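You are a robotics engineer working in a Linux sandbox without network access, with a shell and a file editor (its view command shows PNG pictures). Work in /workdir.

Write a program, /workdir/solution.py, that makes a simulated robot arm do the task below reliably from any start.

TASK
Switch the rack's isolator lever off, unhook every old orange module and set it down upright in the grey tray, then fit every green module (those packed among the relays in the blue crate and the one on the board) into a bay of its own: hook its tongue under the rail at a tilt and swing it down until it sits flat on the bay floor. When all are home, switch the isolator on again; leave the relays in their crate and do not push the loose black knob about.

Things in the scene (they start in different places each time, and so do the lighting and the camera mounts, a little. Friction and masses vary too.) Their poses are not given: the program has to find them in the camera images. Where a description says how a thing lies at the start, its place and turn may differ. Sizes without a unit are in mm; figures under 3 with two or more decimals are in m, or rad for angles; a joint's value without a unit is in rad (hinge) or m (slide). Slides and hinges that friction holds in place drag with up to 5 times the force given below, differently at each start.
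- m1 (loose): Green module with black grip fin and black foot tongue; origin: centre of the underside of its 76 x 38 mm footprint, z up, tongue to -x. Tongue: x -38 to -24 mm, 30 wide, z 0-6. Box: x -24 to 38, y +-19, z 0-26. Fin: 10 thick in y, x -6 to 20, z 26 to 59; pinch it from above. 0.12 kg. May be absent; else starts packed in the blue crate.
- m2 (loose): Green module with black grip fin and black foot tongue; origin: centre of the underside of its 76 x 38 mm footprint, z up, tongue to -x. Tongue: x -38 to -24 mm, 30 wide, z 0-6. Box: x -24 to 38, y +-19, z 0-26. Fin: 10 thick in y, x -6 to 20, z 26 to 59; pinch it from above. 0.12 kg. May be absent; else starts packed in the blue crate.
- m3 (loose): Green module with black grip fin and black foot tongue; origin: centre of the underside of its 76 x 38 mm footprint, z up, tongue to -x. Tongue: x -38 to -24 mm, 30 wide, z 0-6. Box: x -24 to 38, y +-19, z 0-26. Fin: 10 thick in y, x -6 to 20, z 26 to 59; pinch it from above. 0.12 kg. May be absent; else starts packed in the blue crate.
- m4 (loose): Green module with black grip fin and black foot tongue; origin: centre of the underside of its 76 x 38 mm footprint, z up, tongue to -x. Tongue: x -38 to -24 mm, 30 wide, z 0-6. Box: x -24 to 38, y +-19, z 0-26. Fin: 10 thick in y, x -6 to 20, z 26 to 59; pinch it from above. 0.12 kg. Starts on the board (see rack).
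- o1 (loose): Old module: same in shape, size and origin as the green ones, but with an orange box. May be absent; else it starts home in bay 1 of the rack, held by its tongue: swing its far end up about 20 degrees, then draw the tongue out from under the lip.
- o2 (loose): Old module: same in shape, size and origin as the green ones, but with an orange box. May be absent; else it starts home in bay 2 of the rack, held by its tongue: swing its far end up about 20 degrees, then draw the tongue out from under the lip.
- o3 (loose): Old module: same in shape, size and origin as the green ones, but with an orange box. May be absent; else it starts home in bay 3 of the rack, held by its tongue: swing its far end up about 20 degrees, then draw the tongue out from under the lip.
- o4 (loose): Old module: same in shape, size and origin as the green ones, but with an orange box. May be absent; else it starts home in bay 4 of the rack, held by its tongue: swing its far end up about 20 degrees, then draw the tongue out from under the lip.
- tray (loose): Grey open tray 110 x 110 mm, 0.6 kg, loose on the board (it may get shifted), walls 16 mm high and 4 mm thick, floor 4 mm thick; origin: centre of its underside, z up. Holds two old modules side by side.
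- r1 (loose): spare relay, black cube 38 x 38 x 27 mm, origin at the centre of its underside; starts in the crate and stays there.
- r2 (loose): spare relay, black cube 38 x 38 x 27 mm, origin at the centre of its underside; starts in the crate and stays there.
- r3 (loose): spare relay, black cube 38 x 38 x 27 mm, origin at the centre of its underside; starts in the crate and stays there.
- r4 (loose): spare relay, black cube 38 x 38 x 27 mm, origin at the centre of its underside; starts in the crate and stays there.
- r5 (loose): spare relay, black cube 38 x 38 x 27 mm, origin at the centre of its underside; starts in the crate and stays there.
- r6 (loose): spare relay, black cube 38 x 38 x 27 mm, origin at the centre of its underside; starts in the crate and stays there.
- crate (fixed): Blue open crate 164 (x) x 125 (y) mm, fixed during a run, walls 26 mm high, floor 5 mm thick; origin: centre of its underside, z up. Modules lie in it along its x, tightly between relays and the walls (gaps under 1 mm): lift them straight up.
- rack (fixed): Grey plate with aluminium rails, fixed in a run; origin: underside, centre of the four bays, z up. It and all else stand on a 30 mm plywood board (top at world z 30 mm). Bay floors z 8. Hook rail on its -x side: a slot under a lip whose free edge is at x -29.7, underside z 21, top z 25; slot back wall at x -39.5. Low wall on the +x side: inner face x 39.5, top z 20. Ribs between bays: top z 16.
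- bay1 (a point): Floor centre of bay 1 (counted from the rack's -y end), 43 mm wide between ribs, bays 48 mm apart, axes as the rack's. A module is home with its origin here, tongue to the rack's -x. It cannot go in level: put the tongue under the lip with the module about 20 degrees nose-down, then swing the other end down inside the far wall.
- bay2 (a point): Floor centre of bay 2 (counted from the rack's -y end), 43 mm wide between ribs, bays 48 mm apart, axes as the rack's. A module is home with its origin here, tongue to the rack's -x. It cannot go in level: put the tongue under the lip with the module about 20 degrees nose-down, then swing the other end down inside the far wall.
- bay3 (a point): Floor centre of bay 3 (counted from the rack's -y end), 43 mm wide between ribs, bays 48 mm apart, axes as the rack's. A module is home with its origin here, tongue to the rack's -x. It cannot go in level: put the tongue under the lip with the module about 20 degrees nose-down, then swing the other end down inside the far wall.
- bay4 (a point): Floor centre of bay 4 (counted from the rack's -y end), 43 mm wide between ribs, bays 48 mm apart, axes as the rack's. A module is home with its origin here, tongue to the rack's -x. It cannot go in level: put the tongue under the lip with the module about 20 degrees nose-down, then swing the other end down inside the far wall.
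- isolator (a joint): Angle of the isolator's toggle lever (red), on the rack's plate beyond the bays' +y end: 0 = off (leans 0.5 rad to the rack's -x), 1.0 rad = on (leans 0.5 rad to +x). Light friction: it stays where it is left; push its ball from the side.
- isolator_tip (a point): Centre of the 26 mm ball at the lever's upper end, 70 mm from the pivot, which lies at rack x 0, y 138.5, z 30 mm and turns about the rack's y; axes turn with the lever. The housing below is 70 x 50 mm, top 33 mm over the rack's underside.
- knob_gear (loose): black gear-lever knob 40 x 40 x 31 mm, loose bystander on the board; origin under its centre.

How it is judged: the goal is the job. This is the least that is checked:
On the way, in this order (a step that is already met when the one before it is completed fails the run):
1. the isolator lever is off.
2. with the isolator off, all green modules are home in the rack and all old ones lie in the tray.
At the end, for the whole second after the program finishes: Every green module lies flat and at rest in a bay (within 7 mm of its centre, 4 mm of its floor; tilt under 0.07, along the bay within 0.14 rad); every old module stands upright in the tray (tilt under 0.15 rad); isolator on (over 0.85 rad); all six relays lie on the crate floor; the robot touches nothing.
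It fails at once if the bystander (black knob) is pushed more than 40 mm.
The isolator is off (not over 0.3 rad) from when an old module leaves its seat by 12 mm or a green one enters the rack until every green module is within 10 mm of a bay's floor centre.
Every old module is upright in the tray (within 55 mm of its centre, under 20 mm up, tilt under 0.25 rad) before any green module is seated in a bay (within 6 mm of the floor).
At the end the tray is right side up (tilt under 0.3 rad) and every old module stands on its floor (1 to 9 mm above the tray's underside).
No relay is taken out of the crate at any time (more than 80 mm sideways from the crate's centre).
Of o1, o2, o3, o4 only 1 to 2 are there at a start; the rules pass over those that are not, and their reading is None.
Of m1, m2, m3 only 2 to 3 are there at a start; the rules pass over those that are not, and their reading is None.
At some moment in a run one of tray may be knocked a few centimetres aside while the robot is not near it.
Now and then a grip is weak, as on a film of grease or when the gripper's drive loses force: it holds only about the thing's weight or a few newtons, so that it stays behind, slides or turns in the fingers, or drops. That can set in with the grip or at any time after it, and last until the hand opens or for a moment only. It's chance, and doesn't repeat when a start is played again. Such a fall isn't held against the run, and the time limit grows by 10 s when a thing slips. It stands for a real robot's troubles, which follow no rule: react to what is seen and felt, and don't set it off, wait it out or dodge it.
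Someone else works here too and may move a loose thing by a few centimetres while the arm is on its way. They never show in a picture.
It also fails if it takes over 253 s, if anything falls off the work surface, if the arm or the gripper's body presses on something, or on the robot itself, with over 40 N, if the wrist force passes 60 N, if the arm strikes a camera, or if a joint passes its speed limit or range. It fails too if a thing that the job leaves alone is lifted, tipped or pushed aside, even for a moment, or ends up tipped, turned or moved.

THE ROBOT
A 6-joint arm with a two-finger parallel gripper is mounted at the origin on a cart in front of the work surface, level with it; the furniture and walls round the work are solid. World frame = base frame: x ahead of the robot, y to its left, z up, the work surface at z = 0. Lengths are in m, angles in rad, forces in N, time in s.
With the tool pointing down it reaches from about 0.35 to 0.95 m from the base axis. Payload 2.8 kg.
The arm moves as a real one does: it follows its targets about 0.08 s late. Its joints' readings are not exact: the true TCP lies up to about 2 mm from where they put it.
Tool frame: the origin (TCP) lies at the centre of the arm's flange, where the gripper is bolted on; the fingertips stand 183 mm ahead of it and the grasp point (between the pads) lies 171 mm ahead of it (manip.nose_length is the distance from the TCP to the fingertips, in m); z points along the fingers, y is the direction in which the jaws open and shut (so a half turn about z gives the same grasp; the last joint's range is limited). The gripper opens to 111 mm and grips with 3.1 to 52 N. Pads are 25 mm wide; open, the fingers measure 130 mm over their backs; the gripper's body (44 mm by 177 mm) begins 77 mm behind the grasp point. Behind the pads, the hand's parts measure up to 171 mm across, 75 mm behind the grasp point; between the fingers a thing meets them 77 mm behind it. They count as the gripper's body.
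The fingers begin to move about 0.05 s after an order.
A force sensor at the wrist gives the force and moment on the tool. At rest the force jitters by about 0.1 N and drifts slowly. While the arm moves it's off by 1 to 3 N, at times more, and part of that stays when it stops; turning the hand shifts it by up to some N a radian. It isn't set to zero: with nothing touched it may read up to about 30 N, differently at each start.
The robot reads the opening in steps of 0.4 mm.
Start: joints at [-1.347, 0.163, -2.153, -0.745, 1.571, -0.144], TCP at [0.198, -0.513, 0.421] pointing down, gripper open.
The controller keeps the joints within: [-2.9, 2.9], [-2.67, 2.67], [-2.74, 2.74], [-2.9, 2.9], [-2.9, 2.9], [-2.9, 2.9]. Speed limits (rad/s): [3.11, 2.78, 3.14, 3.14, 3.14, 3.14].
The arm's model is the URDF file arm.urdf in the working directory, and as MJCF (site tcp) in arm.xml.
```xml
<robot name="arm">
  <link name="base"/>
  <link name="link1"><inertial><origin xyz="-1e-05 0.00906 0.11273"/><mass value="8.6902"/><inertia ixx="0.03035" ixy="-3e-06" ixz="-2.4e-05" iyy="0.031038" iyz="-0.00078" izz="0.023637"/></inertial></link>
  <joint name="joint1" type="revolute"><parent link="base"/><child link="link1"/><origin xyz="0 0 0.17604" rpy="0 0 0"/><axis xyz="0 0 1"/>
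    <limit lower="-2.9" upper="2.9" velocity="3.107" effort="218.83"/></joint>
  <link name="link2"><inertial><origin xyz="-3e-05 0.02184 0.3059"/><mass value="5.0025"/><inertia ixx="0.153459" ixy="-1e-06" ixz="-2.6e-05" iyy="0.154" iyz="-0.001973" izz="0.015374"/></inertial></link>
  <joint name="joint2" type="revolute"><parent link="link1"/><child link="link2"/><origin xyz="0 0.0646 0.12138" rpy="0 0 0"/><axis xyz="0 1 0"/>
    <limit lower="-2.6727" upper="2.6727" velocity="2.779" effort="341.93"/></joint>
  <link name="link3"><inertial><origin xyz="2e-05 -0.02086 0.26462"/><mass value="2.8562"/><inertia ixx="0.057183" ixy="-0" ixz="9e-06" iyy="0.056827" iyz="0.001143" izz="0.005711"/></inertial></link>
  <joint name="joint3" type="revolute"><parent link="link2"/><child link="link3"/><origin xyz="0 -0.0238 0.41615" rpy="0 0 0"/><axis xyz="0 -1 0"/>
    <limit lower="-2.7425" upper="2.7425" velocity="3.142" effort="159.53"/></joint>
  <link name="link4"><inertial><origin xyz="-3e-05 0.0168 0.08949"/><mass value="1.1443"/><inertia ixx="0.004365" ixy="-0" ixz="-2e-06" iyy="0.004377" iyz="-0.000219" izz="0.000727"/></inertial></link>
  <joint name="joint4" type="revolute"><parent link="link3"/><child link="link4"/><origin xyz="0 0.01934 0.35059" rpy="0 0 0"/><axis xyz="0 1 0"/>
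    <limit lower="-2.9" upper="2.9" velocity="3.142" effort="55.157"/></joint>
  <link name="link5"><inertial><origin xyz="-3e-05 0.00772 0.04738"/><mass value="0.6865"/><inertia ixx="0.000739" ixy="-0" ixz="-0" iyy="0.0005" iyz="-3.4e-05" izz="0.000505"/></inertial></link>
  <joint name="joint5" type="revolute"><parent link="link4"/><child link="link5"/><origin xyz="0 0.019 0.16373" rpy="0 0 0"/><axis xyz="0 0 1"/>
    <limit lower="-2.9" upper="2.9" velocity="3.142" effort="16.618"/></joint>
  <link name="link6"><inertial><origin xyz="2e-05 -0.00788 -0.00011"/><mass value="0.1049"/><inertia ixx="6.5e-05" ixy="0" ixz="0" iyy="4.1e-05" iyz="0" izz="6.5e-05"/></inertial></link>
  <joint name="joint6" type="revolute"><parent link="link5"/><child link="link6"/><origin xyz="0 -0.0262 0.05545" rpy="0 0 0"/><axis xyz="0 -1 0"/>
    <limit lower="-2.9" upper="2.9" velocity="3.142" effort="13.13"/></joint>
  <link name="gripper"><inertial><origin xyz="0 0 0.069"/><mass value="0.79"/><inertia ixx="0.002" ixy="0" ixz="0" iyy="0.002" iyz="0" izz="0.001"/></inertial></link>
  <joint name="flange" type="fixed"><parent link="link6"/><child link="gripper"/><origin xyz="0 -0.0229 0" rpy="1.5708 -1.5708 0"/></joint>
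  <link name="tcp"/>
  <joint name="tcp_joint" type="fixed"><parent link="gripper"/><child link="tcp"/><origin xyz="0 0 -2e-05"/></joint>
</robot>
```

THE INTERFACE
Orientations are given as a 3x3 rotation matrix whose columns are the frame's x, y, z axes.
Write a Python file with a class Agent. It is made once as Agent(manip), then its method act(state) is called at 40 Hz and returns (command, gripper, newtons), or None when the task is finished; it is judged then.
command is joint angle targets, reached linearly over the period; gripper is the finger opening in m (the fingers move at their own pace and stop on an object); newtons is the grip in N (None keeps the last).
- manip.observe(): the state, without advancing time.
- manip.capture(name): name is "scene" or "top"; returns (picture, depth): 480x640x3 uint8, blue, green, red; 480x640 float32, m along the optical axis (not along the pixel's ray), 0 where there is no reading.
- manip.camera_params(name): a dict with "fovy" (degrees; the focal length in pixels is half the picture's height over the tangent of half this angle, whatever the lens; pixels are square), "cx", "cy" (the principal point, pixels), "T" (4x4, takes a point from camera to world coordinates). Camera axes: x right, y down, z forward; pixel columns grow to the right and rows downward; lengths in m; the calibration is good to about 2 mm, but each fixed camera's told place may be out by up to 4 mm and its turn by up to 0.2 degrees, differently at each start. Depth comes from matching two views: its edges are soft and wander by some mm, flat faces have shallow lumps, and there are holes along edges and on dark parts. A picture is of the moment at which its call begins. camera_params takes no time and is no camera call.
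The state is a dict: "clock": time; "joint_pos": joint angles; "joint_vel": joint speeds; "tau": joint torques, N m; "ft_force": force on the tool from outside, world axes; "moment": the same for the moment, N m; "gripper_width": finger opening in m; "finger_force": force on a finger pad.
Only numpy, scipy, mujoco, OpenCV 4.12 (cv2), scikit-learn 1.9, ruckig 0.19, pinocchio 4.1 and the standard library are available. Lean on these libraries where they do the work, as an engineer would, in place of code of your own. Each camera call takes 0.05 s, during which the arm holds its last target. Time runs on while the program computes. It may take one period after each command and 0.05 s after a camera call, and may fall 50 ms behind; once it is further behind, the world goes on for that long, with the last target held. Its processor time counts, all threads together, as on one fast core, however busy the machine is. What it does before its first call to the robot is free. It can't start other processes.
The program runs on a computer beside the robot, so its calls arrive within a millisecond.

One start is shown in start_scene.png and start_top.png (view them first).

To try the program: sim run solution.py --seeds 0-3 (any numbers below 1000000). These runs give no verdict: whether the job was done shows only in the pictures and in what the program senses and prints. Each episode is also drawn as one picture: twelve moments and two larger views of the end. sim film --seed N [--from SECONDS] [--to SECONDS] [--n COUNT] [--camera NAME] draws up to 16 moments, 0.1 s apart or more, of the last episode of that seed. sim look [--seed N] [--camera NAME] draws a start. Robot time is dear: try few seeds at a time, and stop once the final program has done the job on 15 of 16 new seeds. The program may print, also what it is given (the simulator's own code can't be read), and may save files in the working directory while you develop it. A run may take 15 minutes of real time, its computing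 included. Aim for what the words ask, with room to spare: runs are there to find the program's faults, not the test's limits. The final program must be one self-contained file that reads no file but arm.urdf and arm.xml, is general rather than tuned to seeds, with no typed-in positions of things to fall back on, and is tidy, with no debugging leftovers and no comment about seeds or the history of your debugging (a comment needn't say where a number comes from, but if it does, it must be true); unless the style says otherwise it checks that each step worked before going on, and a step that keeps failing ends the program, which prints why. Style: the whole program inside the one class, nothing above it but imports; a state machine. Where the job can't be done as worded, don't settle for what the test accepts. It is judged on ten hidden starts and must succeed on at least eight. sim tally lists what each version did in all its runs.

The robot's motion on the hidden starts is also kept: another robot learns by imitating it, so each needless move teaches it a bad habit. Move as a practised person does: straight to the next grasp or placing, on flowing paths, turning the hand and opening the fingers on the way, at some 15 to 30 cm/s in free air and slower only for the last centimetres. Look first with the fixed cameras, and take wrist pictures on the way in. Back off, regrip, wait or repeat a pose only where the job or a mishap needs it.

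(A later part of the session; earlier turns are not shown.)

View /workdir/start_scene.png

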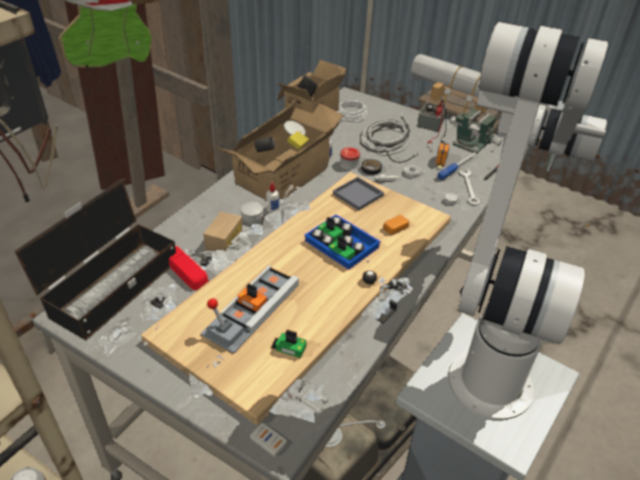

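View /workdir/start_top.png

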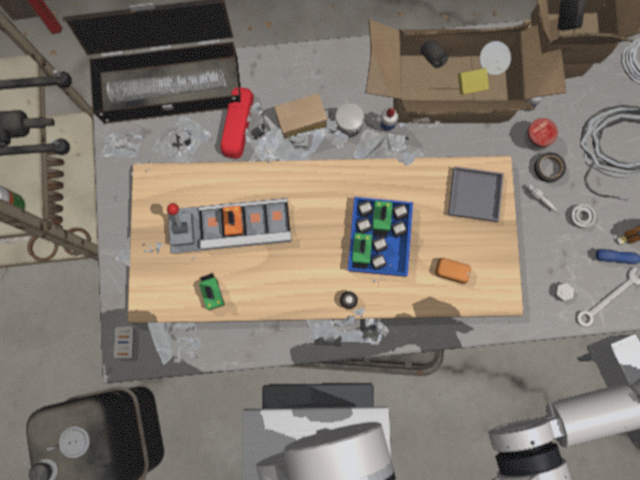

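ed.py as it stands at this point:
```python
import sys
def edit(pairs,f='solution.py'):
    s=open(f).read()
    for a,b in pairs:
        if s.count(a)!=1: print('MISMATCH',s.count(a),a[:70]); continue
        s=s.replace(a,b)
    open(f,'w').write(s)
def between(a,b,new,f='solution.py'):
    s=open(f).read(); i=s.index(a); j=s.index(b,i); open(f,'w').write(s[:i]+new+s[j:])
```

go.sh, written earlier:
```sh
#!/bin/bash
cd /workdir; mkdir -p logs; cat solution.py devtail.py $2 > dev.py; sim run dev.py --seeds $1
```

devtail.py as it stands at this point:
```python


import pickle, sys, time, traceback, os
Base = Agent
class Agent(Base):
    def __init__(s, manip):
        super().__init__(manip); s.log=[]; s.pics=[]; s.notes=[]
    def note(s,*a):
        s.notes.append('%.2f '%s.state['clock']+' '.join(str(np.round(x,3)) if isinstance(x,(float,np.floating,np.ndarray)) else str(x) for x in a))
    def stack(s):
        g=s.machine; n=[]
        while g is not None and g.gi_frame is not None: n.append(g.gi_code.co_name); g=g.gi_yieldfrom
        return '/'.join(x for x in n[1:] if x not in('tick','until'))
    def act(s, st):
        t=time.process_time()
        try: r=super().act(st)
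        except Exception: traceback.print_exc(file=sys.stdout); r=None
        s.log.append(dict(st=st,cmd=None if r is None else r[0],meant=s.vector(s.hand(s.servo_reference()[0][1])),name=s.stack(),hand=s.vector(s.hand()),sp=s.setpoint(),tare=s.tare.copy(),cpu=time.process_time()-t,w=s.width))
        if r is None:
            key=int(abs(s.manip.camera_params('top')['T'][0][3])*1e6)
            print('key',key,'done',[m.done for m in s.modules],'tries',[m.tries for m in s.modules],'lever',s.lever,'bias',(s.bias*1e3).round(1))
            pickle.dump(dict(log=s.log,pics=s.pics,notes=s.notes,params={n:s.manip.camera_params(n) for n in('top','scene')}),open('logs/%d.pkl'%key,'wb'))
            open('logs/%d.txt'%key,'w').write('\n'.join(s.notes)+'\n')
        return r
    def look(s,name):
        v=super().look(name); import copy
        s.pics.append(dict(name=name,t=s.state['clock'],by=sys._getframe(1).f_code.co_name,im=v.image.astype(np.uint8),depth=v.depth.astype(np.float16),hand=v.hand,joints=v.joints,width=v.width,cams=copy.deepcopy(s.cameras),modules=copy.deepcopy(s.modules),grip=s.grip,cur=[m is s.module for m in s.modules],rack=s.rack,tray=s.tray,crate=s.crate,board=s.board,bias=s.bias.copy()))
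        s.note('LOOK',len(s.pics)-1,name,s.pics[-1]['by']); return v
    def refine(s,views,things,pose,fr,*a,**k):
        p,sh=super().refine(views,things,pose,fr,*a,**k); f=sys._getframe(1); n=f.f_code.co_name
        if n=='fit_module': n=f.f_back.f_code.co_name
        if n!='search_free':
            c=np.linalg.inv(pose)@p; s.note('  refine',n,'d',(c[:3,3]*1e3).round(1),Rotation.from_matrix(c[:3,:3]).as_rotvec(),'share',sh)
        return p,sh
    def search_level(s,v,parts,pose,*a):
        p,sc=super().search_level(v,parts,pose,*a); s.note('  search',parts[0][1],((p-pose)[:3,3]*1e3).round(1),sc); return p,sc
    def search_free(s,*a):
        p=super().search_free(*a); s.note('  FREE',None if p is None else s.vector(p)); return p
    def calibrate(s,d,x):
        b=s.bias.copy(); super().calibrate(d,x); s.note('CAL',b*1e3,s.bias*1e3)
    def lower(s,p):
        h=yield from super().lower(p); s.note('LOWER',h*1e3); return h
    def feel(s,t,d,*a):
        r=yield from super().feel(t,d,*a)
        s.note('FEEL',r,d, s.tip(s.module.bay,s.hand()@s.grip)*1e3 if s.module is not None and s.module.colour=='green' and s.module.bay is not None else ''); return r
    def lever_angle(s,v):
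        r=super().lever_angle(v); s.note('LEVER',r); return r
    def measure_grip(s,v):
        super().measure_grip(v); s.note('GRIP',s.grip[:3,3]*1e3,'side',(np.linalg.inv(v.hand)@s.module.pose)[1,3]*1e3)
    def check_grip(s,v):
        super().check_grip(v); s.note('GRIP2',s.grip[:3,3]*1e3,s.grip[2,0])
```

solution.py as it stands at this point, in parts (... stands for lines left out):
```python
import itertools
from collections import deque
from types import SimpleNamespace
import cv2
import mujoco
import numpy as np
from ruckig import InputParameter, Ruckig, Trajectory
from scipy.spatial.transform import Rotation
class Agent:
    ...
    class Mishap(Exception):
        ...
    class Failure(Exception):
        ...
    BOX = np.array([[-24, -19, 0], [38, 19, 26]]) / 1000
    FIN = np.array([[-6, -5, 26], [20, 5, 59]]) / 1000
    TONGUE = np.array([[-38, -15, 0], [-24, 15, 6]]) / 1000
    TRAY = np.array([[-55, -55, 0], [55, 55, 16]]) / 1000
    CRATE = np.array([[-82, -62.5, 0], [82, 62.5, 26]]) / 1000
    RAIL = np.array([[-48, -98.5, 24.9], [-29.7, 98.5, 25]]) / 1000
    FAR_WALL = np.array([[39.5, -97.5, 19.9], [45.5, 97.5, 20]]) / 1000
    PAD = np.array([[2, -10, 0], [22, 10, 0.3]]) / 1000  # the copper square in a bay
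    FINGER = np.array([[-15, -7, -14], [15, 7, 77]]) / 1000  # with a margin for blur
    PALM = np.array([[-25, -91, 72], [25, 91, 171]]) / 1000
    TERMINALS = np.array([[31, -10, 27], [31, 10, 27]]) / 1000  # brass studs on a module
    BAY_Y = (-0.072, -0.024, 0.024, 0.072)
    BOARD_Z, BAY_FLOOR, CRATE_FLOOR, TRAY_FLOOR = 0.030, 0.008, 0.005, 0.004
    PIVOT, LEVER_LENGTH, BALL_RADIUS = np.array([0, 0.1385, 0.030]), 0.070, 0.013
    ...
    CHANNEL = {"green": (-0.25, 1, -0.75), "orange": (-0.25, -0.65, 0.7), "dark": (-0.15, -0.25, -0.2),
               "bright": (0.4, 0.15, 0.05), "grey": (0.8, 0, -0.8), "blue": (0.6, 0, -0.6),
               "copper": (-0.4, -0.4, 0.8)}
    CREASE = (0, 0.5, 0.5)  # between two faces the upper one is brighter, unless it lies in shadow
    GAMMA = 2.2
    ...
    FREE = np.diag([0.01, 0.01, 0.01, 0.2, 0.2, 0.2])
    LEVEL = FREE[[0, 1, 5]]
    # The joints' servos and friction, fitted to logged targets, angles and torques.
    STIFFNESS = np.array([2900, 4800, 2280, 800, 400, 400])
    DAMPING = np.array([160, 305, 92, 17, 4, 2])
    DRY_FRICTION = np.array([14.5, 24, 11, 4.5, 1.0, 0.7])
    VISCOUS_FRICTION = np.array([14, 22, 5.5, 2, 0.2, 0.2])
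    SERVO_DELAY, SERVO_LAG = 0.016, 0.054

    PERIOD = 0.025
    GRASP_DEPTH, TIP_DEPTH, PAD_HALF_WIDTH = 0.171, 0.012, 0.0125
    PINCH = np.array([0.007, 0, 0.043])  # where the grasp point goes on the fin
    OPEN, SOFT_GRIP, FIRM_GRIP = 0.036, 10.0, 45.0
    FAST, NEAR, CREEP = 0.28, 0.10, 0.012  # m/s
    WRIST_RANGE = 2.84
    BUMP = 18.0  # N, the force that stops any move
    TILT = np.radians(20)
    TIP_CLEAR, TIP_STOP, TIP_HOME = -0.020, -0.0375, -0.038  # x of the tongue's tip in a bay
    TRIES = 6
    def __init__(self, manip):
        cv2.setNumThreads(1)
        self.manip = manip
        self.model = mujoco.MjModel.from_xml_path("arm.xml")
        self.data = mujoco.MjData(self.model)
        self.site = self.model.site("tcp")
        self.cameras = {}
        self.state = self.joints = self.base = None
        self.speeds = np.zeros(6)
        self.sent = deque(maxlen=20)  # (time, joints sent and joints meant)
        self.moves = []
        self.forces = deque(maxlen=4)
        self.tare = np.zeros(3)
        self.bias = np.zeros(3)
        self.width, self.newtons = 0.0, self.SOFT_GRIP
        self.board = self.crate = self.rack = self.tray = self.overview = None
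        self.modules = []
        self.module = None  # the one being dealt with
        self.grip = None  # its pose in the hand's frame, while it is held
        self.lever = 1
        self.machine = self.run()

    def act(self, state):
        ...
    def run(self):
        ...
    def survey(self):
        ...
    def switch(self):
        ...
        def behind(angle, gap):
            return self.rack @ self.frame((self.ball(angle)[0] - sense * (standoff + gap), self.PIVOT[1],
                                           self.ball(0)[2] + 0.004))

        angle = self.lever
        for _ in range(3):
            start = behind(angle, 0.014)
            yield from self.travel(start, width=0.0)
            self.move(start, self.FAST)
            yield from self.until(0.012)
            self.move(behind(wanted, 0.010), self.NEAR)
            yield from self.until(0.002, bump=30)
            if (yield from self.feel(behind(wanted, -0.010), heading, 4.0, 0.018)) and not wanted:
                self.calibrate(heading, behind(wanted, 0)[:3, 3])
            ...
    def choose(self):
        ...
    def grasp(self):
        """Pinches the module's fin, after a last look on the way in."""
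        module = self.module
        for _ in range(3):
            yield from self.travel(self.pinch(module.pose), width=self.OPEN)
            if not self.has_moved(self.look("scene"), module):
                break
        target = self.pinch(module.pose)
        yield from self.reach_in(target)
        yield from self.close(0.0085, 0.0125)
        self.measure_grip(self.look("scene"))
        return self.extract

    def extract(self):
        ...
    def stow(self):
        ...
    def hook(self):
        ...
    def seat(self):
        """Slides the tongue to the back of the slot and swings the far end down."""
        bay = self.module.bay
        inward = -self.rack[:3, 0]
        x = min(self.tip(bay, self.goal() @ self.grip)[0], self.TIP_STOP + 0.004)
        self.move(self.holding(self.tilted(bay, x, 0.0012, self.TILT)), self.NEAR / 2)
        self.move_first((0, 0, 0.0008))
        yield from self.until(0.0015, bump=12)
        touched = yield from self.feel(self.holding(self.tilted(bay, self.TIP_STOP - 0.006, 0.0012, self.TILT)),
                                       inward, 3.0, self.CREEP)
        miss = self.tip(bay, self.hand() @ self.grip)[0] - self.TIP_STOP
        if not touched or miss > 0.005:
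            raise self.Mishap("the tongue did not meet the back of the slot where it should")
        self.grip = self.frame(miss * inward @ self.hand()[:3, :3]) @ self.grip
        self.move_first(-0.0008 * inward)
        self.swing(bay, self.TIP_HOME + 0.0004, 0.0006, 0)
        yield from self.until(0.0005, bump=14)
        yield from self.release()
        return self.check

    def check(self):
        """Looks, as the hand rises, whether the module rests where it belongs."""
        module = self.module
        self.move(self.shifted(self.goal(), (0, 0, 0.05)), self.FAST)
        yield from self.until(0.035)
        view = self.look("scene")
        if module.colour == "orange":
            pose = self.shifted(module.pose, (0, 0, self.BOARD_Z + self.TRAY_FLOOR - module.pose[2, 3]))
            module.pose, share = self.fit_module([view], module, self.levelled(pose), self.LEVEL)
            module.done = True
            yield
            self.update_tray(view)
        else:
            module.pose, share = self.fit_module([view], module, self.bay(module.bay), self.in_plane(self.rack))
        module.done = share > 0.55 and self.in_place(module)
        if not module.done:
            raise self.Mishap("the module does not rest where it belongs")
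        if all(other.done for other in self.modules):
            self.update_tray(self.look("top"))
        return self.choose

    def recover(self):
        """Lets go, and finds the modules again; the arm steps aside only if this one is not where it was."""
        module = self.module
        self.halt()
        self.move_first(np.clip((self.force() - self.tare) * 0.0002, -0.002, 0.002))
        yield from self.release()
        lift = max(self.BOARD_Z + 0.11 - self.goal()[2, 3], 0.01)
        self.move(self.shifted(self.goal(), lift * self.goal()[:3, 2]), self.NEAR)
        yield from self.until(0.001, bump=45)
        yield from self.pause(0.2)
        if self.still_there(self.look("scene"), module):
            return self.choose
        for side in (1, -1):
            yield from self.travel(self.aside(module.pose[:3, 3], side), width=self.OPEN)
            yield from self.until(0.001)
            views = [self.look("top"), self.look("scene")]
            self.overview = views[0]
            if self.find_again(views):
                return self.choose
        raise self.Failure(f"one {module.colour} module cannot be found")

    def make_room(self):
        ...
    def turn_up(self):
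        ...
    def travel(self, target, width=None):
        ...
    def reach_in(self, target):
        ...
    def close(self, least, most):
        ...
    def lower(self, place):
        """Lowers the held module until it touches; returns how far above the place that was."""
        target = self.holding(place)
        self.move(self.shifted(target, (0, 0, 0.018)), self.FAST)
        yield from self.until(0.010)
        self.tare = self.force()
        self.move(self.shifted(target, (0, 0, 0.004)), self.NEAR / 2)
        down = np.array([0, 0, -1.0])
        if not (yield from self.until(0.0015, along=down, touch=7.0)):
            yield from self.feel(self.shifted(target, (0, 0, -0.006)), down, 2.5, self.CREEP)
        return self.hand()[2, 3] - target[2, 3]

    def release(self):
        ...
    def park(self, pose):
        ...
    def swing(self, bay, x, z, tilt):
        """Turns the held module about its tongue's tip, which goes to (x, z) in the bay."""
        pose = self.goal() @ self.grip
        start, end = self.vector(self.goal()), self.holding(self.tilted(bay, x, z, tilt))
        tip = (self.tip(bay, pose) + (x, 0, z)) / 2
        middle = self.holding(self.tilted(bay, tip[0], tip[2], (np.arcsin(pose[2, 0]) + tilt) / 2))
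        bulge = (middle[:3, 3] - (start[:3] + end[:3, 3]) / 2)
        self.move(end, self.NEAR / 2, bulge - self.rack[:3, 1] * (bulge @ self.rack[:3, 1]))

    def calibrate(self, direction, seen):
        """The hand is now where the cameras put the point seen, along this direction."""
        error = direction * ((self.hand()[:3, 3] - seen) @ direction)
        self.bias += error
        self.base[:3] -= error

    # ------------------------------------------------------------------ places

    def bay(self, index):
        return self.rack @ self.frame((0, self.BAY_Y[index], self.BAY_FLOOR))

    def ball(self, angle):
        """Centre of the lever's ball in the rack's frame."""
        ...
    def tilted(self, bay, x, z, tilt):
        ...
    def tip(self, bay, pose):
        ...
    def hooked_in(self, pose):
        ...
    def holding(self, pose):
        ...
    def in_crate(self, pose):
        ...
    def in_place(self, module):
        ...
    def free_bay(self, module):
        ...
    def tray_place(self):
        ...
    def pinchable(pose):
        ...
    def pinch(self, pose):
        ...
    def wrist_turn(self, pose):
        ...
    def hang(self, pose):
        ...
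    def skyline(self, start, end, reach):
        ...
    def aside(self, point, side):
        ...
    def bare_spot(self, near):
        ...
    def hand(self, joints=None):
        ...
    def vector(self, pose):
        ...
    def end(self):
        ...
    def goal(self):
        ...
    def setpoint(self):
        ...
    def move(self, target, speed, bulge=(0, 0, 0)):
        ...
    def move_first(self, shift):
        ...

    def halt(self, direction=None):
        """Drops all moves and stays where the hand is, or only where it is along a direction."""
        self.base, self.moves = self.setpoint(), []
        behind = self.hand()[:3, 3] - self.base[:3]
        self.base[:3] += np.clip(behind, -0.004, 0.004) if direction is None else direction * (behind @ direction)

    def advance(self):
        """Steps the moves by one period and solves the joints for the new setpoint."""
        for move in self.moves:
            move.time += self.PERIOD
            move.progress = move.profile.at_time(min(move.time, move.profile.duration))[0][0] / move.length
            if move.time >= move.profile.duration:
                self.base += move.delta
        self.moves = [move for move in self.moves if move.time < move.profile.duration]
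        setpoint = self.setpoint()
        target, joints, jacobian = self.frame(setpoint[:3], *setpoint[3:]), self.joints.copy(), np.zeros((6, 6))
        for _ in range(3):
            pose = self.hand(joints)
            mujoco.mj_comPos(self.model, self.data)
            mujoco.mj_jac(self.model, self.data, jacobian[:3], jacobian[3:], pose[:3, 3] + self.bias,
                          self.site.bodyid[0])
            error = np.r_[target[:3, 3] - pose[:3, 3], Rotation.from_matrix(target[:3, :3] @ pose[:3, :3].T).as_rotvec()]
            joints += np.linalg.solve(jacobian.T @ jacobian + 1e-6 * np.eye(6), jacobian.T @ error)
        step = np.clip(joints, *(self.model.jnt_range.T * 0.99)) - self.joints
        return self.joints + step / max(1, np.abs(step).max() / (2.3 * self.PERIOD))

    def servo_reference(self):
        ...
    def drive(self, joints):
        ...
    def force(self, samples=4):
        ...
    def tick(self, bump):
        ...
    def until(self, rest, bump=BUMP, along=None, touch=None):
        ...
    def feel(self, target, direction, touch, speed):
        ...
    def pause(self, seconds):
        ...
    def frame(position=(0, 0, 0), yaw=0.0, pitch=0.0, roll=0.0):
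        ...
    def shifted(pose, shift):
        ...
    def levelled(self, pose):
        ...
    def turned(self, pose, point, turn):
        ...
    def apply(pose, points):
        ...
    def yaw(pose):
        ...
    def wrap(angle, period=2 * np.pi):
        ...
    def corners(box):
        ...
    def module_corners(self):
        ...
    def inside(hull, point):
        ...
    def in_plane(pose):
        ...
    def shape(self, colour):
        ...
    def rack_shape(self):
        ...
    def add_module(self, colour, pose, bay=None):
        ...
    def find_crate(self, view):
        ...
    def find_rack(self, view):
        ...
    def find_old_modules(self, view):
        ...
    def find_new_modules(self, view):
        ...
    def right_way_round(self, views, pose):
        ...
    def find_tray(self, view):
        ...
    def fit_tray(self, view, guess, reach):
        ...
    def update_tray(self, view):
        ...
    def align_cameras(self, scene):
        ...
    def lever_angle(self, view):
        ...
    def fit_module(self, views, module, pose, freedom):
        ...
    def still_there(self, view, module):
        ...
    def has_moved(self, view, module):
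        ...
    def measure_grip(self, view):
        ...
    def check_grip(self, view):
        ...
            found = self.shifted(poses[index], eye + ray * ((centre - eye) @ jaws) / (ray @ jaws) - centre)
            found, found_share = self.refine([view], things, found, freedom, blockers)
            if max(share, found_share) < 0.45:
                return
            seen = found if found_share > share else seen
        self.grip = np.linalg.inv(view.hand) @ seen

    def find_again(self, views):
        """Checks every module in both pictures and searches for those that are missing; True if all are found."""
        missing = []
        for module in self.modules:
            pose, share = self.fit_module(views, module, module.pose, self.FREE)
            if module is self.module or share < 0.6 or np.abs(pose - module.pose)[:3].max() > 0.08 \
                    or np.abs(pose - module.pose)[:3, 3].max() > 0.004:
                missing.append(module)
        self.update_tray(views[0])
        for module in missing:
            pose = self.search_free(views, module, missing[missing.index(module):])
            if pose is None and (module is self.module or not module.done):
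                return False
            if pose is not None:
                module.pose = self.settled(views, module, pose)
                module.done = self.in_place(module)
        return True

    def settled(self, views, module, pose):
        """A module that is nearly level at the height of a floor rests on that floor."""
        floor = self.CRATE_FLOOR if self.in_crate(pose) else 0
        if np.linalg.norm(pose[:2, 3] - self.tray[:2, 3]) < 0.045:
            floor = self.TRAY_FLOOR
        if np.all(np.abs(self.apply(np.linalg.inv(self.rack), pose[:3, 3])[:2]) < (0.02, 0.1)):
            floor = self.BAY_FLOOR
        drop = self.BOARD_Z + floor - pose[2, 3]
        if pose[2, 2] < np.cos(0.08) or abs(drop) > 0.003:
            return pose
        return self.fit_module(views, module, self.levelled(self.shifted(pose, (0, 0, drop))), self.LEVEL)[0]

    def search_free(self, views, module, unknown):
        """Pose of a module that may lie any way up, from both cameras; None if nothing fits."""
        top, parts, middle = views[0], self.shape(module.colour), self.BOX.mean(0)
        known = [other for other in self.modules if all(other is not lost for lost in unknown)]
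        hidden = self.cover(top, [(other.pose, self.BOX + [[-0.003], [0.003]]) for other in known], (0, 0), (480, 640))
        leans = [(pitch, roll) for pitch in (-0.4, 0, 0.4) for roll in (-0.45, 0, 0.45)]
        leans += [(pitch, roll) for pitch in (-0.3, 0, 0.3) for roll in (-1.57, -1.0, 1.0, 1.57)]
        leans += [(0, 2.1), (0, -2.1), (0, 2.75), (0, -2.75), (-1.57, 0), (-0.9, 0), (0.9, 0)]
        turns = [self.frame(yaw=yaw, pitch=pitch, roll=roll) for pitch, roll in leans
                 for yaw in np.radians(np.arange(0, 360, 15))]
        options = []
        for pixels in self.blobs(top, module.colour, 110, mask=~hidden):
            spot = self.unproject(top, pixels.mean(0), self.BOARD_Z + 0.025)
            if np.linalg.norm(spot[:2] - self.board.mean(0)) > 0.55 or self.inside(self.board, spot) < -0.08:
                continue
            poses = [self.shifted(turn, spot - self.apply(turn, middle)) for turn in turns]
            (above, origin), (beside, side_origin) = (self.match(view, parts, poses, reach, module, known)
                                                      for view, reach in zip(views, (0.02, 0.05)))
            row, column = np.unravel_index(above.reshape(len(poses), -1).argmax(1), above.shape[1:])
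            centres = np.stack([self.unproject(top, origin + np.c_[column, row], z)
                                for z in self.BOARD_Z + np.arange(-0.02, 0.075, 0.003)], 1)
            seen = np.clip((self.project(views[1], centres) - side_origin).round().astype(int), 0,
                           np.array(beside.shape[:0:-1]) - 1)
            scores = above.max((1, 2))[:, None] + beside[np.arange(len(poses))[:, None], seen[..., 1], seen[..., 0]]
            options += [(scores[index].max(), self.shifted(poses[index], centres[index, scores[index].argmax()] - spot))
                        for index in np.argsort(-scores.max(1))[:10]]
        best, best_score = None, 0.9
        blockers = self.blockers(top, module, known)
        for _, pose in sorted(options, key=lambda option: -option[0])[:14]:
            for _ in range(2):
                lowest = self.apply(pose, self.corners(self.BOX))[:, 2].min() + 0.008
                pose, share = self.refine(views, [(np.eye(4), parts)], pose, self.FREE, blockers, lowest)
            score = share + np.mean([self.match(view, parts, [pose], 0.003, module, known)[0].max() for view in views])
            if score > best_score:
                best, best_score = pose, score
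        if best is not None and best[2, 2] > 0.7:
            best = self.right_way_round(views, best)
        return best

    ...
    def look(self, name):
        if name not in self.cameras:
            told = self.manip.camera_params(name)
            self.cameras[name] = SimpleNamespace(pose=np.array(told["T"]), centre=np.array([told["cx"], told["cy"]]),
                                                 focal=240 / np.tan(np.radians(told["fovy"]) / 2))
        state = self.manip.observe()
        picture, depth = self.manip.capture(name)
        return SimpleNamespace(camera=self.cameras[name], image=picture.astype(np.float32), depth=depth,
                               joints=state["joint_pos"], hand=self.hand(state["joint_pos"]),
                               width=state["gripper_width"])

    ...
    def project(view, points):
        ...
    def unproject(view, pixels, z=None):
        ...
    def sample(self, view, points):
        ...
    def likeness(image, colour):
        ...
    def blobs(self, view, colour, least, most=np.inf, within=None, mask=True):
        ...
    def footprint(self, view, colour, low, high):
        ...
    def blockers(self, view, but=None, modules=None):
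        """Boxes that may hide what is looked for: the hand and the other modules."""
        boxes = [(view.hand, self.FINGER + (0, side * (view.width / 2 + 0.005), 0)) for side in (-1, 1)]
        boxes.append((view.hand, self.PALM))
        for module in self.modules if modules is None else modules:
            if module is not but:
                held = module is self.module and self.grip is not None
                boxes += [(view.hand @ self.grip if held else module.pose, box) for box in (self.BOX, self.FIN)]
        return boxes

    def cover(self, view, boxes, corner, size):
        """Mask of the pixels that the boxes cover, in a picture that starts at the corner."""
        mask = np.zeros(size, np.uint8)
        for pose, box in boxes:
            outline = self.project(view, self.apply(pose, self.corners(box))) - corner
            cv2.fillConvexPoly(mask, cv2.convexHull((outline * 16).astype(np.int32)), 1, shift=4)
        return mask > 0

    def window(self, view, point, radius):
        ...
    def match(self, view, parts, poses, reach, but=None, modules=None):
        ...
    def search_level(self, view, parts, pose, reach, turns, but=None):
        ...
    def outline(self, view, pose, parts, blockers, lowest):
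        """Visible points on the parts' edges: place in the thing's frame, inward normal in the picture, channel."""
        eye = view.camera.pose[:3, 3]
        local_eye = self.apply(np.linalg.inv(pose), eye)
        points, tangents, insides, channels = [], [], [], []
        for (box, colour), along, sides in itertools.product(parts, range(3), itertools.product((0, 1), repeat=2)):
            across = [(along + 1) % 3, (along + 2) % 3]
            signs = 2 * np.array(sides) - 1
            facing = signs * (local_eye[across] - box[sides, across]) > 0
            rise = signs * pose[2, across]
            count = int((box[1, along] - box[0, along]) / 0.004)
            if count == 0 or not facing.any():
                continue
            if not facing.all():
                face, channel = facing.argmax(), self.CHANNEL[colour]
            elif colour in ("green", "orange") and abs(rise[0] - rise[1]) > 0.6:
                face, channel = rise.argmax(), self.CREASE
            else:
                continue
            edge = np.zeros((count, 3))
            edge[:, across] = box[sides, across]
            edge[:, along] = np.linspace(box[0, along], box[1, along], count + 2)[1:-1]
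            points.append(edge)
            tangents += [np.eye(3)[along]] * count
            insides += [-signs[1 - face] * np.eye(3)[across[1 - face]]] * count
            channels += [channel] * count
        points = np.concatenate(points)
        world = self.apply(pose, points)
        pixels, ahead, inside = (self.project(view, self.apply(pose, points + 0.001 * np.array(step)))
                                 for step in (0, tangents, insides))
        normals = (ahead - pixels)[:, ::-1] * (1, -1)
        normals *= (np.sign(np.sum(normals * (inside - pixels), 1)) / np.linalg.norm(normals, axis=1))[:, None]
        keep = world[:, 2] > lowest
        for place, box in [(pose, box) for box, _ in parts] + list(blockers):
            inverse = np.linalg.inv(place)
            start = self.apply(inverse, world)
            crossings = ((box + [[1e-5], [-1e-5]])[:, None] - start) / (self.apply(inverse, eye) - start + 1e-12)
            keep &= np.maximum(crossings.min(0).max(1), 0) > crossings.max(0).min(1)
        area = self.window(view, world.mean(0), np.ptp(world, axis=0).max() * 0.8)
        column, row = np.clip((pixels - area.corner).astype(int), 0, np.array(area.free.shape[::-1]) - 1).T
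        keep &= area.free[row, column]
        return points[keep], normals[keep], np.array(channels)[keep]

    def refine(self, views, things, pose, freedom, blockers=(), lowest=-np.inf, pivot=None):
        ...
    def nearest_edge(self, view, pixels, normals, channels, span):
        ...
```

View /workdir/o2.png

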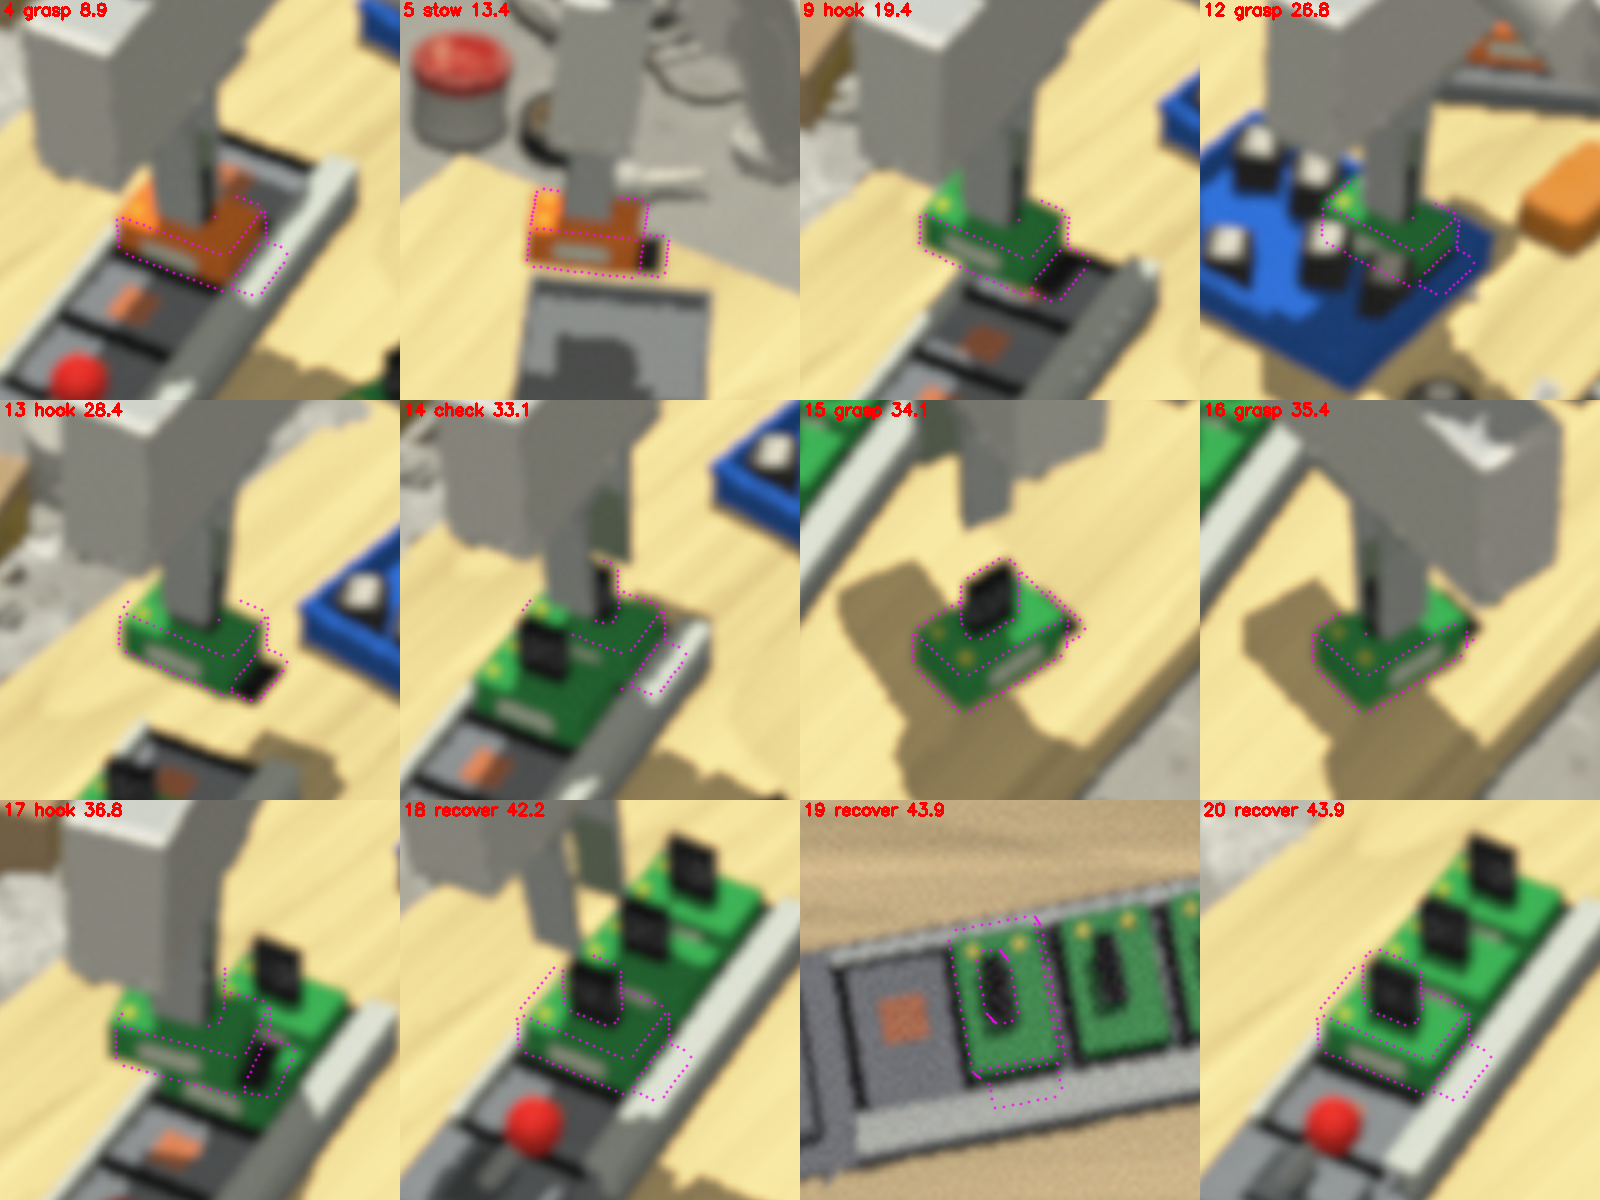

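```bash
cd /workdir; python - <<'E'
from ed import *
edit([
('''        self.measure_grip(self.look("scene"))
        return self.extract
''','''        self.grip = self.frame(-self.PINCH)
        self.grip[[0, 2], 3] = self.apply(np.linalg.inv(self.hand()), self.apply(module.pose, self.PINCH))[[0, 2]] \\
            - self.PINCH[[0, 2]]
        if module.bay is not None and module.tries == 0:
            self.calibrate_across(self.look("scene"), self.hand(), 1.0)
        return self.extract
'''),
('''        yield from self.until(0.0005, bump=14)
        yield from self.release()
''','''        yield from self.until(0.0005, bump=14, along=self.DOWN, touch=6.0)
        yield from self.release()
'''),
('''        down = np.array([0, 0, -1.0])
        if not (yield from self.until(0.0015, along=down, touch=7.0)):
            yield from self.feel(self.shifted(target, (0, 0, -0.006)), down, 2.5, self.CREEP)
''','''        if not (yield from self.until(0.0015, along=self.DOWN, touch=7.0)):
            yield from self.feel(self.shifted(target, (0, 0, -0.006)), self.DOWN, 2.5, self.CREEP)
'''),
("    PERIOD = 0.025\n","    PERIOD = 0.025\n    DOWN = np.array([0, 0, -1.0])\n"),
("self.move(end, self.NEAR / 2, bulge","self.move(end, 0.85 * self.NEAR, bulge"),
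("self.calibrate(heading, behind(wanted, 0)[:3, 3])","self.calibrate(heading * ((self.hand() - behind(wanted, 0))[:3, 3] @ heading))"),
('''        module = self.module
        self.move(self.shifted(self.goal(), (0, 0, 0.05)), self.FAST)
''','''        module, hand = self.module, self.hand()
        self.move(self.shifted(self.goal(), (0, 0, 0.05)), self.FAST)
'''),
('''        self.halt()
        self.move_first(np.clip((self.force() - self.tare) * 0.0002, -0.002, 0.002))
        yield from self.release()
        lift = max(self.BOARD_Z + 0.11 - self.goal()[2, 3], 0.01)
        self.move(self.shifted(self.goal(), lift * self.goal()[:3, 2]), self.NEAR)
        yield from self.until(0.001, bump=45)
        yield from self.pause(0.2)
        if self.still_there(self.look("scene"), module):
            return self.choose
        for side in (1, -1):
            yield from self.travel(self.aside(module.pose[:3, 3], side), width=self.OPEN)
''','''        yield from self.brake()
        yield from self.release()
        hand = self.goal()
        self.move(self.shifted(hand, max(self.BOARD_Z + 0.115 - hand[2, 3], 0) * hand[:3, 2]), 1.5 * self.NEAR)
        yield from self.until(0.001, bump=45)
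        if self.still_there(self.look("scene"), module):
            return self.choose
        for side in (1, -1):
            yield from self.travel(self.aside(hand[:3, 3], side), width=self.OPEN)
'''),
('''    def advance(self):
''','''    def brake(self):
        """Comes to rest: smoothly in free air, at once and giving way if something presses."""
        for pace in np.linspace(0.9, 0, 10):
            push = self.force(1) - self.tare
            if np.linalg.norm(push) > 8:
                self.halt()
                self.move_first(np.clip(push * 0.0001, -0.001, 0.001))
            if not self.moves:
                break
            self.pace = pace
            yield
        self.base, self.moves, self.pace = self.setpoint(), [], 1.0

    def advance(self):
'''),
("            move.time += self.PERIOD\n","            move.time += self.pace * self.PERIOD\n"),
("        self.moves = []\n        self.forces","        self.moves, self.pace = [], 1.0\n        self.forces"),
('''            keep &= np.maximum(crossings.min(0).max(1), 0) > crossings.max(0).min(1)
''','''            keep &= np.maximum(crossings.min(0).max(1), nearest) > crossings.max(0).min(1)
'''),
('''        for place, box in [(pose, box) for box, _ in parts] + list(blockers):
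            inverse''','''        coloured = np.all(np.array(channels) == self.CHANNEL[parts[0][1]], 1)
        for place, box, colour in [(pose, box, None) for box, _ in parts] + list(blockers):
            nearest = np.where(coloured & (colour == parts[0][1]), -1, 0)  # no edge shows against the same colour
            inverse'''),
('''        boxes = [(view.hand, self.FINGER + (0, side * (view.width / 2 + 0.005), 0)) for side in (-1, 1)]
        boxes.append((view.hand, self.PALM))
''','''        boxes = [(view.hand, self.FINGER + (0, side * (view.width / 2 + 0.005), 0), None) for side in (-1, 1)]
        boxes.append((view.hand, self.PALM, None))
'''),
("[(view.hand @ self.grip if held else module.pose, box) for box in (self.BOX, self.FIN)]","[(view.hand @ self.grip if held else module.pose, *part)\n                          for part in self.shape(module.colour)[:2]]"),
("        for pose, box in boxes:\n","        for pose, box, *_ in boxes:\n"),
('"""Boxes that may hide what is looked for: the hand and the other modules."""','"""What may hide the thing looked for, as (pose, box, colour): the hand and the other modules."""'),
("        module, hand = self.module, self.hand()\n        self.move(self.shifted(self.goal(), (0, 0, 0.05))","        module = self.module\n        self.move(self.shifted(self.goal(), (0, 0, 0.05))"),
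('''        self.calibrate_across(self.look("scene"), self.hand(), 1.0)''','''        self.calibrate_across(self.look("scene"))'''),
('''                               joints=state["joint_pos"], hand=self.hand(state["joint_pos"]),
                               width=state["gripper_width"])''','''                               hand=self.hand(state["joint_pos"]), width=state["gripper_width"])'''),
])
between("    def calibrate(self","    # ------------------------------------------------------------------ places",'''    def calibrate(self, error):
        """Takes up an error found between the hand and the cameras, without moving the arm."""
        self.bias += error
        self.base[:3] -= error

    def calibrate_across(self, view):
        """The closed fingers have centred an old module on the hand; it shows where in the bay the hand is."""
        across, seat = self.rack[:3, 1], self.bay(self.module.bay)
        guess = np.clip((view.hand - seat)[:3, 3] @ across * 2, -self.SIDE_PLAY, self.SIDE_PLAY)
        pose, share = self.fit_module([view], self.module, self.shifted(seat, guess * across),
                                      np.array([[*0.005 * across, 0, 0, 0]]))
        offset = np.clip((pose - seat)[:3, 3] @ across, -self.SIDE_PLAY, self.SIDE_PLAY) if share > 0.5 else guess
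        self.calibrate(across * ((view.hand - seat)[:3, 3] @ across - offset))

''')
edit([("guess = np.clip((view.hand - seat)[:3, 3] @ across * 2, -self.SIDE_PLAY, self.SIDE_PLAY)","guess = np.clip((seat - view.hand)[:3, 3] @ across * 2, -self.SIDE_PLAY, self.SIDE_PLAY)  # giving way means a rib"),
("    TRIES = 6","    SIDE_PLAY = 0.0025\n    TRIES = 6")])
between("    def measure_grip","    def check_grip","")
between("    def find_again","    def settled",'''    def find_again(self, views):
        """Checks every module in both pictures and searches for those that are missing; True if all are found."""
        self.update_tray(views[0])
        missing = []
        for module in self.modules:
            pose, share = self.fit_module(views, module, module.pose, self.FREE)
            change = np.abs(self.apply(pose, self.module_corners()) - self.apply(module.pose, self.module_corners()))
            if module is self.module and share > 0.8 and self.agreement(views, module, pose) > 0.35:
                self.take_pose(views, module, pose)
            elif module is self.module or share < 0.55 or change.max() > 0.006:
                missing.append(module)
        while missing:
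            module, pose = missing[0], self.search_free(views, missing)
            if pose is None and not module.done:
                return False
            if pose is not None:
                self.take_pose(views, module, pose)
            missing.pop(0)
        return True

    def take_pose(self, views, module, pose):
        module.pose = self.settled(views, module, pose)
        module.done = self.in_place(module)

    def agreement(self, views, module, pose, others=None):
        """How well the colours in the pictures agree with a module at this pose."""
        return np.mean([self.match(view, self.shape(module.colour), [pose], 0.003, module, others)[0].max()
                        for view in views])

''')
edit([('''    def search_free(self, views, module, unknown):
        """Pose of a module that may lie any way up, from both cameras; None if nothing fits."""
        top, parts''','''    def search_free(self, views, unknown):
        """Pose of the first unknown module, which may lie any way up, from both cameras; None if nothing fits."""
        module = unknown[0]
        top, parts'''),
("share + np.mean([self.match(view, parts, [pose], 0.003, module, known)[0].max() for view in views])","share + self.agreement(views, module, pose, known)")])
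edit([("joints=v.joints,","vel=s.state['joint_vel'],joints=s.state['joint_pos'],"),("def calibrate(s,d,x):","def calibrate(s,d):"),("calibrate(d,x);","calibrate(d);"),
("""    def measure_grip(s,v):
        super().measure_grip(v); s.note('GRIP',s.grip[:3,3]*1e3,'side',(np.linalg.inv(v.hand)@s.module.pose)[1,3]*1e3)
""","""    def in_place(s,m):
        r=super().in_place(m)
        if sys._getframe(1).f_code.co_name=='check' and m.colour=='green':
            p,sh=Base.refine(s,[s.lastv],[(np.eye(4),s.shape('green'))],s.bay(m.bay),s.LEVEL[:2],s.blockers(s.lastv,m),.057); s.note('INBAY',r,(np.linalg.inv(s.bay(m.bay))@p)[:2,3]*1e3,sh)
        return r
    def agreement(s,*a):
        r=super().agreement(*a); s.note('   agree',r); return r
"""),("v=super().look(name);","v=s.lastv=super().look(name);")],'devtail.py')
E
./go.sh 2-5; for f in $(ls -t logs/*.txt | head -4); do echo == $f; grep -E 'CAL|LOWER|FEEL True.*\[.*\[|INBAY|GRIP2|LEVER|FREE|check|calib' $f | grep -v LOOK | grep -v '0. -1.\] '; done
```

```text
seed 2: ran (42.63 s, 0.16 s of it while the program computed)
  peaks (forces smoothed over 0.04 s; joint_speed as a share of its limit): {'wrist_N': 11.16, 'joint_speed': 0.62}; upsets: ['m4 was moved 19 mm at 30.2 s']
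  printed:
    key 256623 done [np.True_, True, True, True] tries [0, 0, 0, 0] lever 1 bias [ 4.2 -1.6  0. ]
seed 3: ran (52.92 s, 0.19 s of it while the program computed)
  peaks (forces smoothed over 0.04 s; joint_speed as a share of its limit): {'wrist_N': 15.48, 'joint_speed': 0.59}; upsets: ['m4 was moved 25 mm at 2.3 s', 'tray knocked at 35.1 s']
  printed:
    key 272106 done [np.True_, True, True, True, True] tries [0, 0, 0, 0, 0] lever 1 bias [0.5 1.6 0. ]
seed 4: ran (12.1 s, 0.1 s of it while the program computed)
  peaks (forces smoothed over 0.04 s; joint_speed as a share of its limit): {'wrist_N': 12.85, 'joint_speed': 0.23}
  printed:
    Stopped: the isolator does not switch off.
    key 273884 done [False, False, False, False, False] tries [0, 0, 0, 0, 0] lever 1 bias [13.6 -1.8  0. ]
seed 5: ran (54.69 s, 0.22 s of it while the program computed)
  peaks (forces smoothed over 0.04 s; joint_speed as a share of its limit): {'wrist_N': 11.01, 'joint_speed': 0.66}; upsets: ['tray knocked at 20.5 s']
  printed:
    key 247675 done [np.True_, True, True, True, True] tries [0, 0, 0, 0, 0] lever 1 bias [4.  0.8 0. ]
seed 2 drawn, picture: /workdir/pics/film_22_2.png
seed 3 drawn, picture: /workdir/pics/film_22_3.png
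seed 4 drawn, picture: /workdir/pics/film_22_4.png
seed 5 drawn, picture: /workdir/pics/film_22_5.png
4 run
== logs/247675.txt
5.72 CAL [2.25  0.321 0.   ] [3.898 0.176 0.   ]
6.28 LEVER 0.04
8.72   refine calibrate_across d [0.  0.2 0. ] [ 0.  0. -0.] share 0.939
8.72 CAL [3.898 0.176 0.   ] [3.954 0.822 0.   ]
12.55   refine check_grip d [ 0.8  0.  -0.6] [ 0.    -0.015  0.   ] share 0.824
12.55   refine check_grip d [0.1 0.  0. ] [ 0. -0. -0.] share 0.776
12.55 GRIP2 [ -6.846   0.    -43.081] 0.0
14.05 LOWER 0.002
14.47   refine check d [-0.5  0.8  0. ] [ 0.     0.    -0.006] share 0.9
18.90   refine check_grip d [-0.6  0.   1.5] [-0.    -0.012  0.   ] share 0.597
18.90   refine check_grip d [-0.  0. -0.] [-0.  0.  0.] share 0.62
18.90 GRIP2 [ -6.872  -0.    -42.972] -0.0
20.40 LOWER 0.046
21.40 FEEL True [-0.996  0.088 -0.   ] [-38.606  -0.239   0.987]
23.12   refine check d [-0.8  0.  -1.4] [0.    0.042 0.   ] share 0.971
23.12 INBAY True [-0.165  0.818] 0.944
27.40   refine check_grip d [2.3 0.  0.4] [-0.    -0.042 -0.   ] share 0.616
27.40   refine check_grip d [ 1.3 -0.   0. ] [ 0. -0. -0.] share 0.554
27.40 GRIP2 [ -5.631  -0.    -43.006] -0.0
28.85 LOWER 0.416
29.80 FEEL True [-0.996  0.088 -0.   ] [-3.7655e+01  3.7000e-02  1.6570e+00]
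31.52   refine check d [ 0.6  0.  -1.6] [-0.     0.006  0.   ] share 0.905
31.52 INBAY True [-0.341  1.121] 0.929
35.83   refine check_grip d [ 1.3 -0.   0.7] [ 0.    -0.037  0.   ] share 0.627
35.83   refine check_grip d [0.8 0.  0. ] [0. 0. 0.] share 0.56
35.83 GRIP2 [ -6.178   0.    -42.987] -0.0
37.30 LOWER 0.308
38.25 FEEL True [-0.996  0.088 -0.   ] [-37.775  -0.111   1.508]
39.98   refine check d [ 1.7  0.  -0.7] [-0.    -0.027  0.   ] share 0.976
39.98 INBAY True [-0.019  0.433] 0.977
45.23   refine check_grip d [2.5 0.  1.7] [ 0.  0. -0.] share 0.508
45.23   refine check_grip d [ 0.7 -0.  -4.3] [ 0.   -0.03  0.  ] share 0.377
45.23 GRIP2 [ -4.521   0.    -41.208] -0.0
46.58 LOWER 1.601
47.65 FEEL True [-0.996  0.088 -0.   ] [-39.748   0.245   0.988]
49.38   refine check d [-1.1  0.  -0.5] [ 0.     0.033 -0.   ] share 0.852
49.38 INBAY True [0.08  0.172] 0.852
53.25 LEVER 1.0
== logs/272106.txt
5.88 CAL [1.62 0.52 0.  ] [0.585 0.482 0.   ]
6.42 LEVER 0.02
9.07   refine calibrate_across d [ 0.  -0.7  0. ] [ 0.  0. -0.] share 0.5
9.07 CAL [0.585 0.482 0.   ] [0.543 1.638 0.   ]
12.85   refine check_grip d [-1.2 -0.   1.8] [0.   0.02 0.  ] share 0.784
12.85   refine check_grip d [-0.4  0.   0. ] [0. 0. 0.] share 0.753
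12.85 GRIP2 [ -7.461   0.    -43.089] -0.0
14.38 LOWER 0.009
14.80   refine check d [-0.7 -3.1  0. ] [0.    0.    0.013] share 0.75
18.88   refine check_grip d [-1.8 -0.   2.8] [ 0.     0.022 -0.   ] share 0.778
18.88   refine check_grip d [-0.2 -0.   0. ] [ 0. -0.  0.] share 0.683
18.88 GRIP2 [ -7.236  -0.    -43.046] -0.0
20.40 LOWER -0.485
21.32 FEEL True [-0.999 -0.037 -0.   ] [-37.664  -0.254   1.289]
23.05   refine check d [-0.  0.  1.] [ 0.    -0.023 -0.   ] share 0.963
23.05 INBAY True [-0.051 -0.681] 0.963
26.90   refine check_grip d [-1.4  0.   2. ] [-0.    0.01  0.  ] share 0.844
26.90   refine check_grip d [-0.3  0.  -0. ] [ 0. -0.  0.] share 0.719
26.90 GRIP2 [ -7.24    0.    -42.996] -0.0
28.43 LOWER -0.399
29.32 FEEL True [-0.999 -0.037 -0.   ] [-37.562   0.241   0.933]
31.05   refine check d [-1.  -0.   2.2] [-0.    -0.003 -0.   ] share 1.0
31.05 INBAY True [ 0.419 -1.78 ] 1.0
35.20   refine check_grip d [-1.1 -0.   2.8] [-0.    -0.003  0.   ] share 0.81
35.20   refine check_grip d [ 0.2 -0.   0. ] [-0. -0.  0.] share 0.694
35.20 GRIP2 [ -7.108  -0.    -43.211] 0.0
36.75 LOWER -0.642
37.67 FEEL True [-0.999 -0.037 -0.   ] [-37.728  -0.084   1.036]
39.40   refine check d [-1.9 -0.   2.4] [ 0.     0.005 -0.   ] share 0.958
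39.40 INBAY True [ 0.075 -2.152] 0.958
43.27   refine check_grip d [-2.2  0.   3.4] [-0.     0.039 -0.   ] share 0.812
43.27   refine check_grip d [ 0.4  0.  -0. ] [0. 0. 0.] share 0.694
43.27 GRIP2 [ -6.526   0.    -42.957] -0.0
44.80 LOWER -0.494
45.73 FEEL True [-0.999 -0.037 -0.   ] [-37.757   0.163   1.217]
47.45   refine check d [-1.8  0.   2.1] [-0.     0.019 -0.   ] share 0.941
47.45 INBAY True [ 0.039 -1.34 ] 0.941
51.48 LEVER 1.05
== logs/256623.txt
5.09 CAL [-3.096  3.599  0.   ] [4.791 2.293 0.   ]
5.64 LEVER 0.13
8.14   refine calibrate_across d [0.  0.8 0. ] [ 0.  0. -0.] share 0.857
8.14 CAL [4.791 2.293 0.   ] [ 4.153 -1.563  0.   ]
11.84   refine check_grip d [-1.1 -0.   2. ] [-0.     0.032 -0.   ] share 0.986
11.84   refine check_grip d [-0.5  0.  -0. ] [ 0. -0.  0.] share 0.878
11.84 GRIP2 [ -7.614   0.    -43.022] 0.0
13.27 LOWER -0.127
13.69   refine check d [-0.7 -1.9  0. ] [0.    0.    0.019] share 1.0
17.37   refine check_grip d [0.  0.  0.8] [ 0.    -0.013 -0.   ] share 0.75
17.37   refine check_grip d [0.2 0.  0. ] [0. 0. 0.] share 0.75
17.37 GRIP2 [ -6.742   0.    -43.032] -0.0
18.69 LOWER 1.798
19.74 FEEL True [-0.987  0.163 -0.   ] [-38.995  -0.305   1.495]
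21.47   refine check d [ 1.4  0.  -2.1] [ 0.     0.001 -0.   ] share 0.868
21.47 INBAY True [-0.261  1.434] 0.842
25.29   refine check_grip d [ 0.5 -0.   0.5] [-0.    -0.021 -0.   ] share 0.841
25.29   refine check_grip d [0.3 0.  0. ] [-0. -0. -0.] share 0.855
25.29 GRIP2 [ -6.628   0.    -42.94 ] 0.0
26.59 LOWER 1.905
27.64 FEEL True [-0.987  0.163 -0.   ] [-39.106   0.141   1.361]
29.37   refine check d [ 0.4  0.  -0.4] [ 0.    -0.004 -0.   ] share 0.925
29.37 INBAY True [-0.145  0.322] 0.925
33.72   refine check_grip d [ 2.2 -0.   0.5] [ 0.    -0.034  0.   ] share 0.732
33.72   refine check_grip d [2.2 0.  0. ] [-0.  0.  0.] share 0.755
33.72 GRIP2 [ -5.164   0.    -43.118] -0.0
35.07 LOWER 1.638
36.22 FEEL True [-0.987  0.163 -0.   ] [-40.097  -0.098   1.496]
37.94   refine check d [ 0.8  0.  -1.3] [ 0.     0.004 -0.   ] share 0.833
37.94 INBAY True [-0.099  0.871] 0.833
41.22 LEVER 0.91
== logs/273884.txt
5.35 CAL [1.439 0.314 0.   ] [15.243 -2.041  0.   ]
5.90 LEVER 0.18
7.78 CAL [15.243 -2.041  0.   ] [14.137 -1.852  0.   ]
8.32 LEVER 0.19
10.20 CAL [14.137 -1.852  0.   ] [13.6  -1.76  0.  ]
10.75 LEVER 0.17
```

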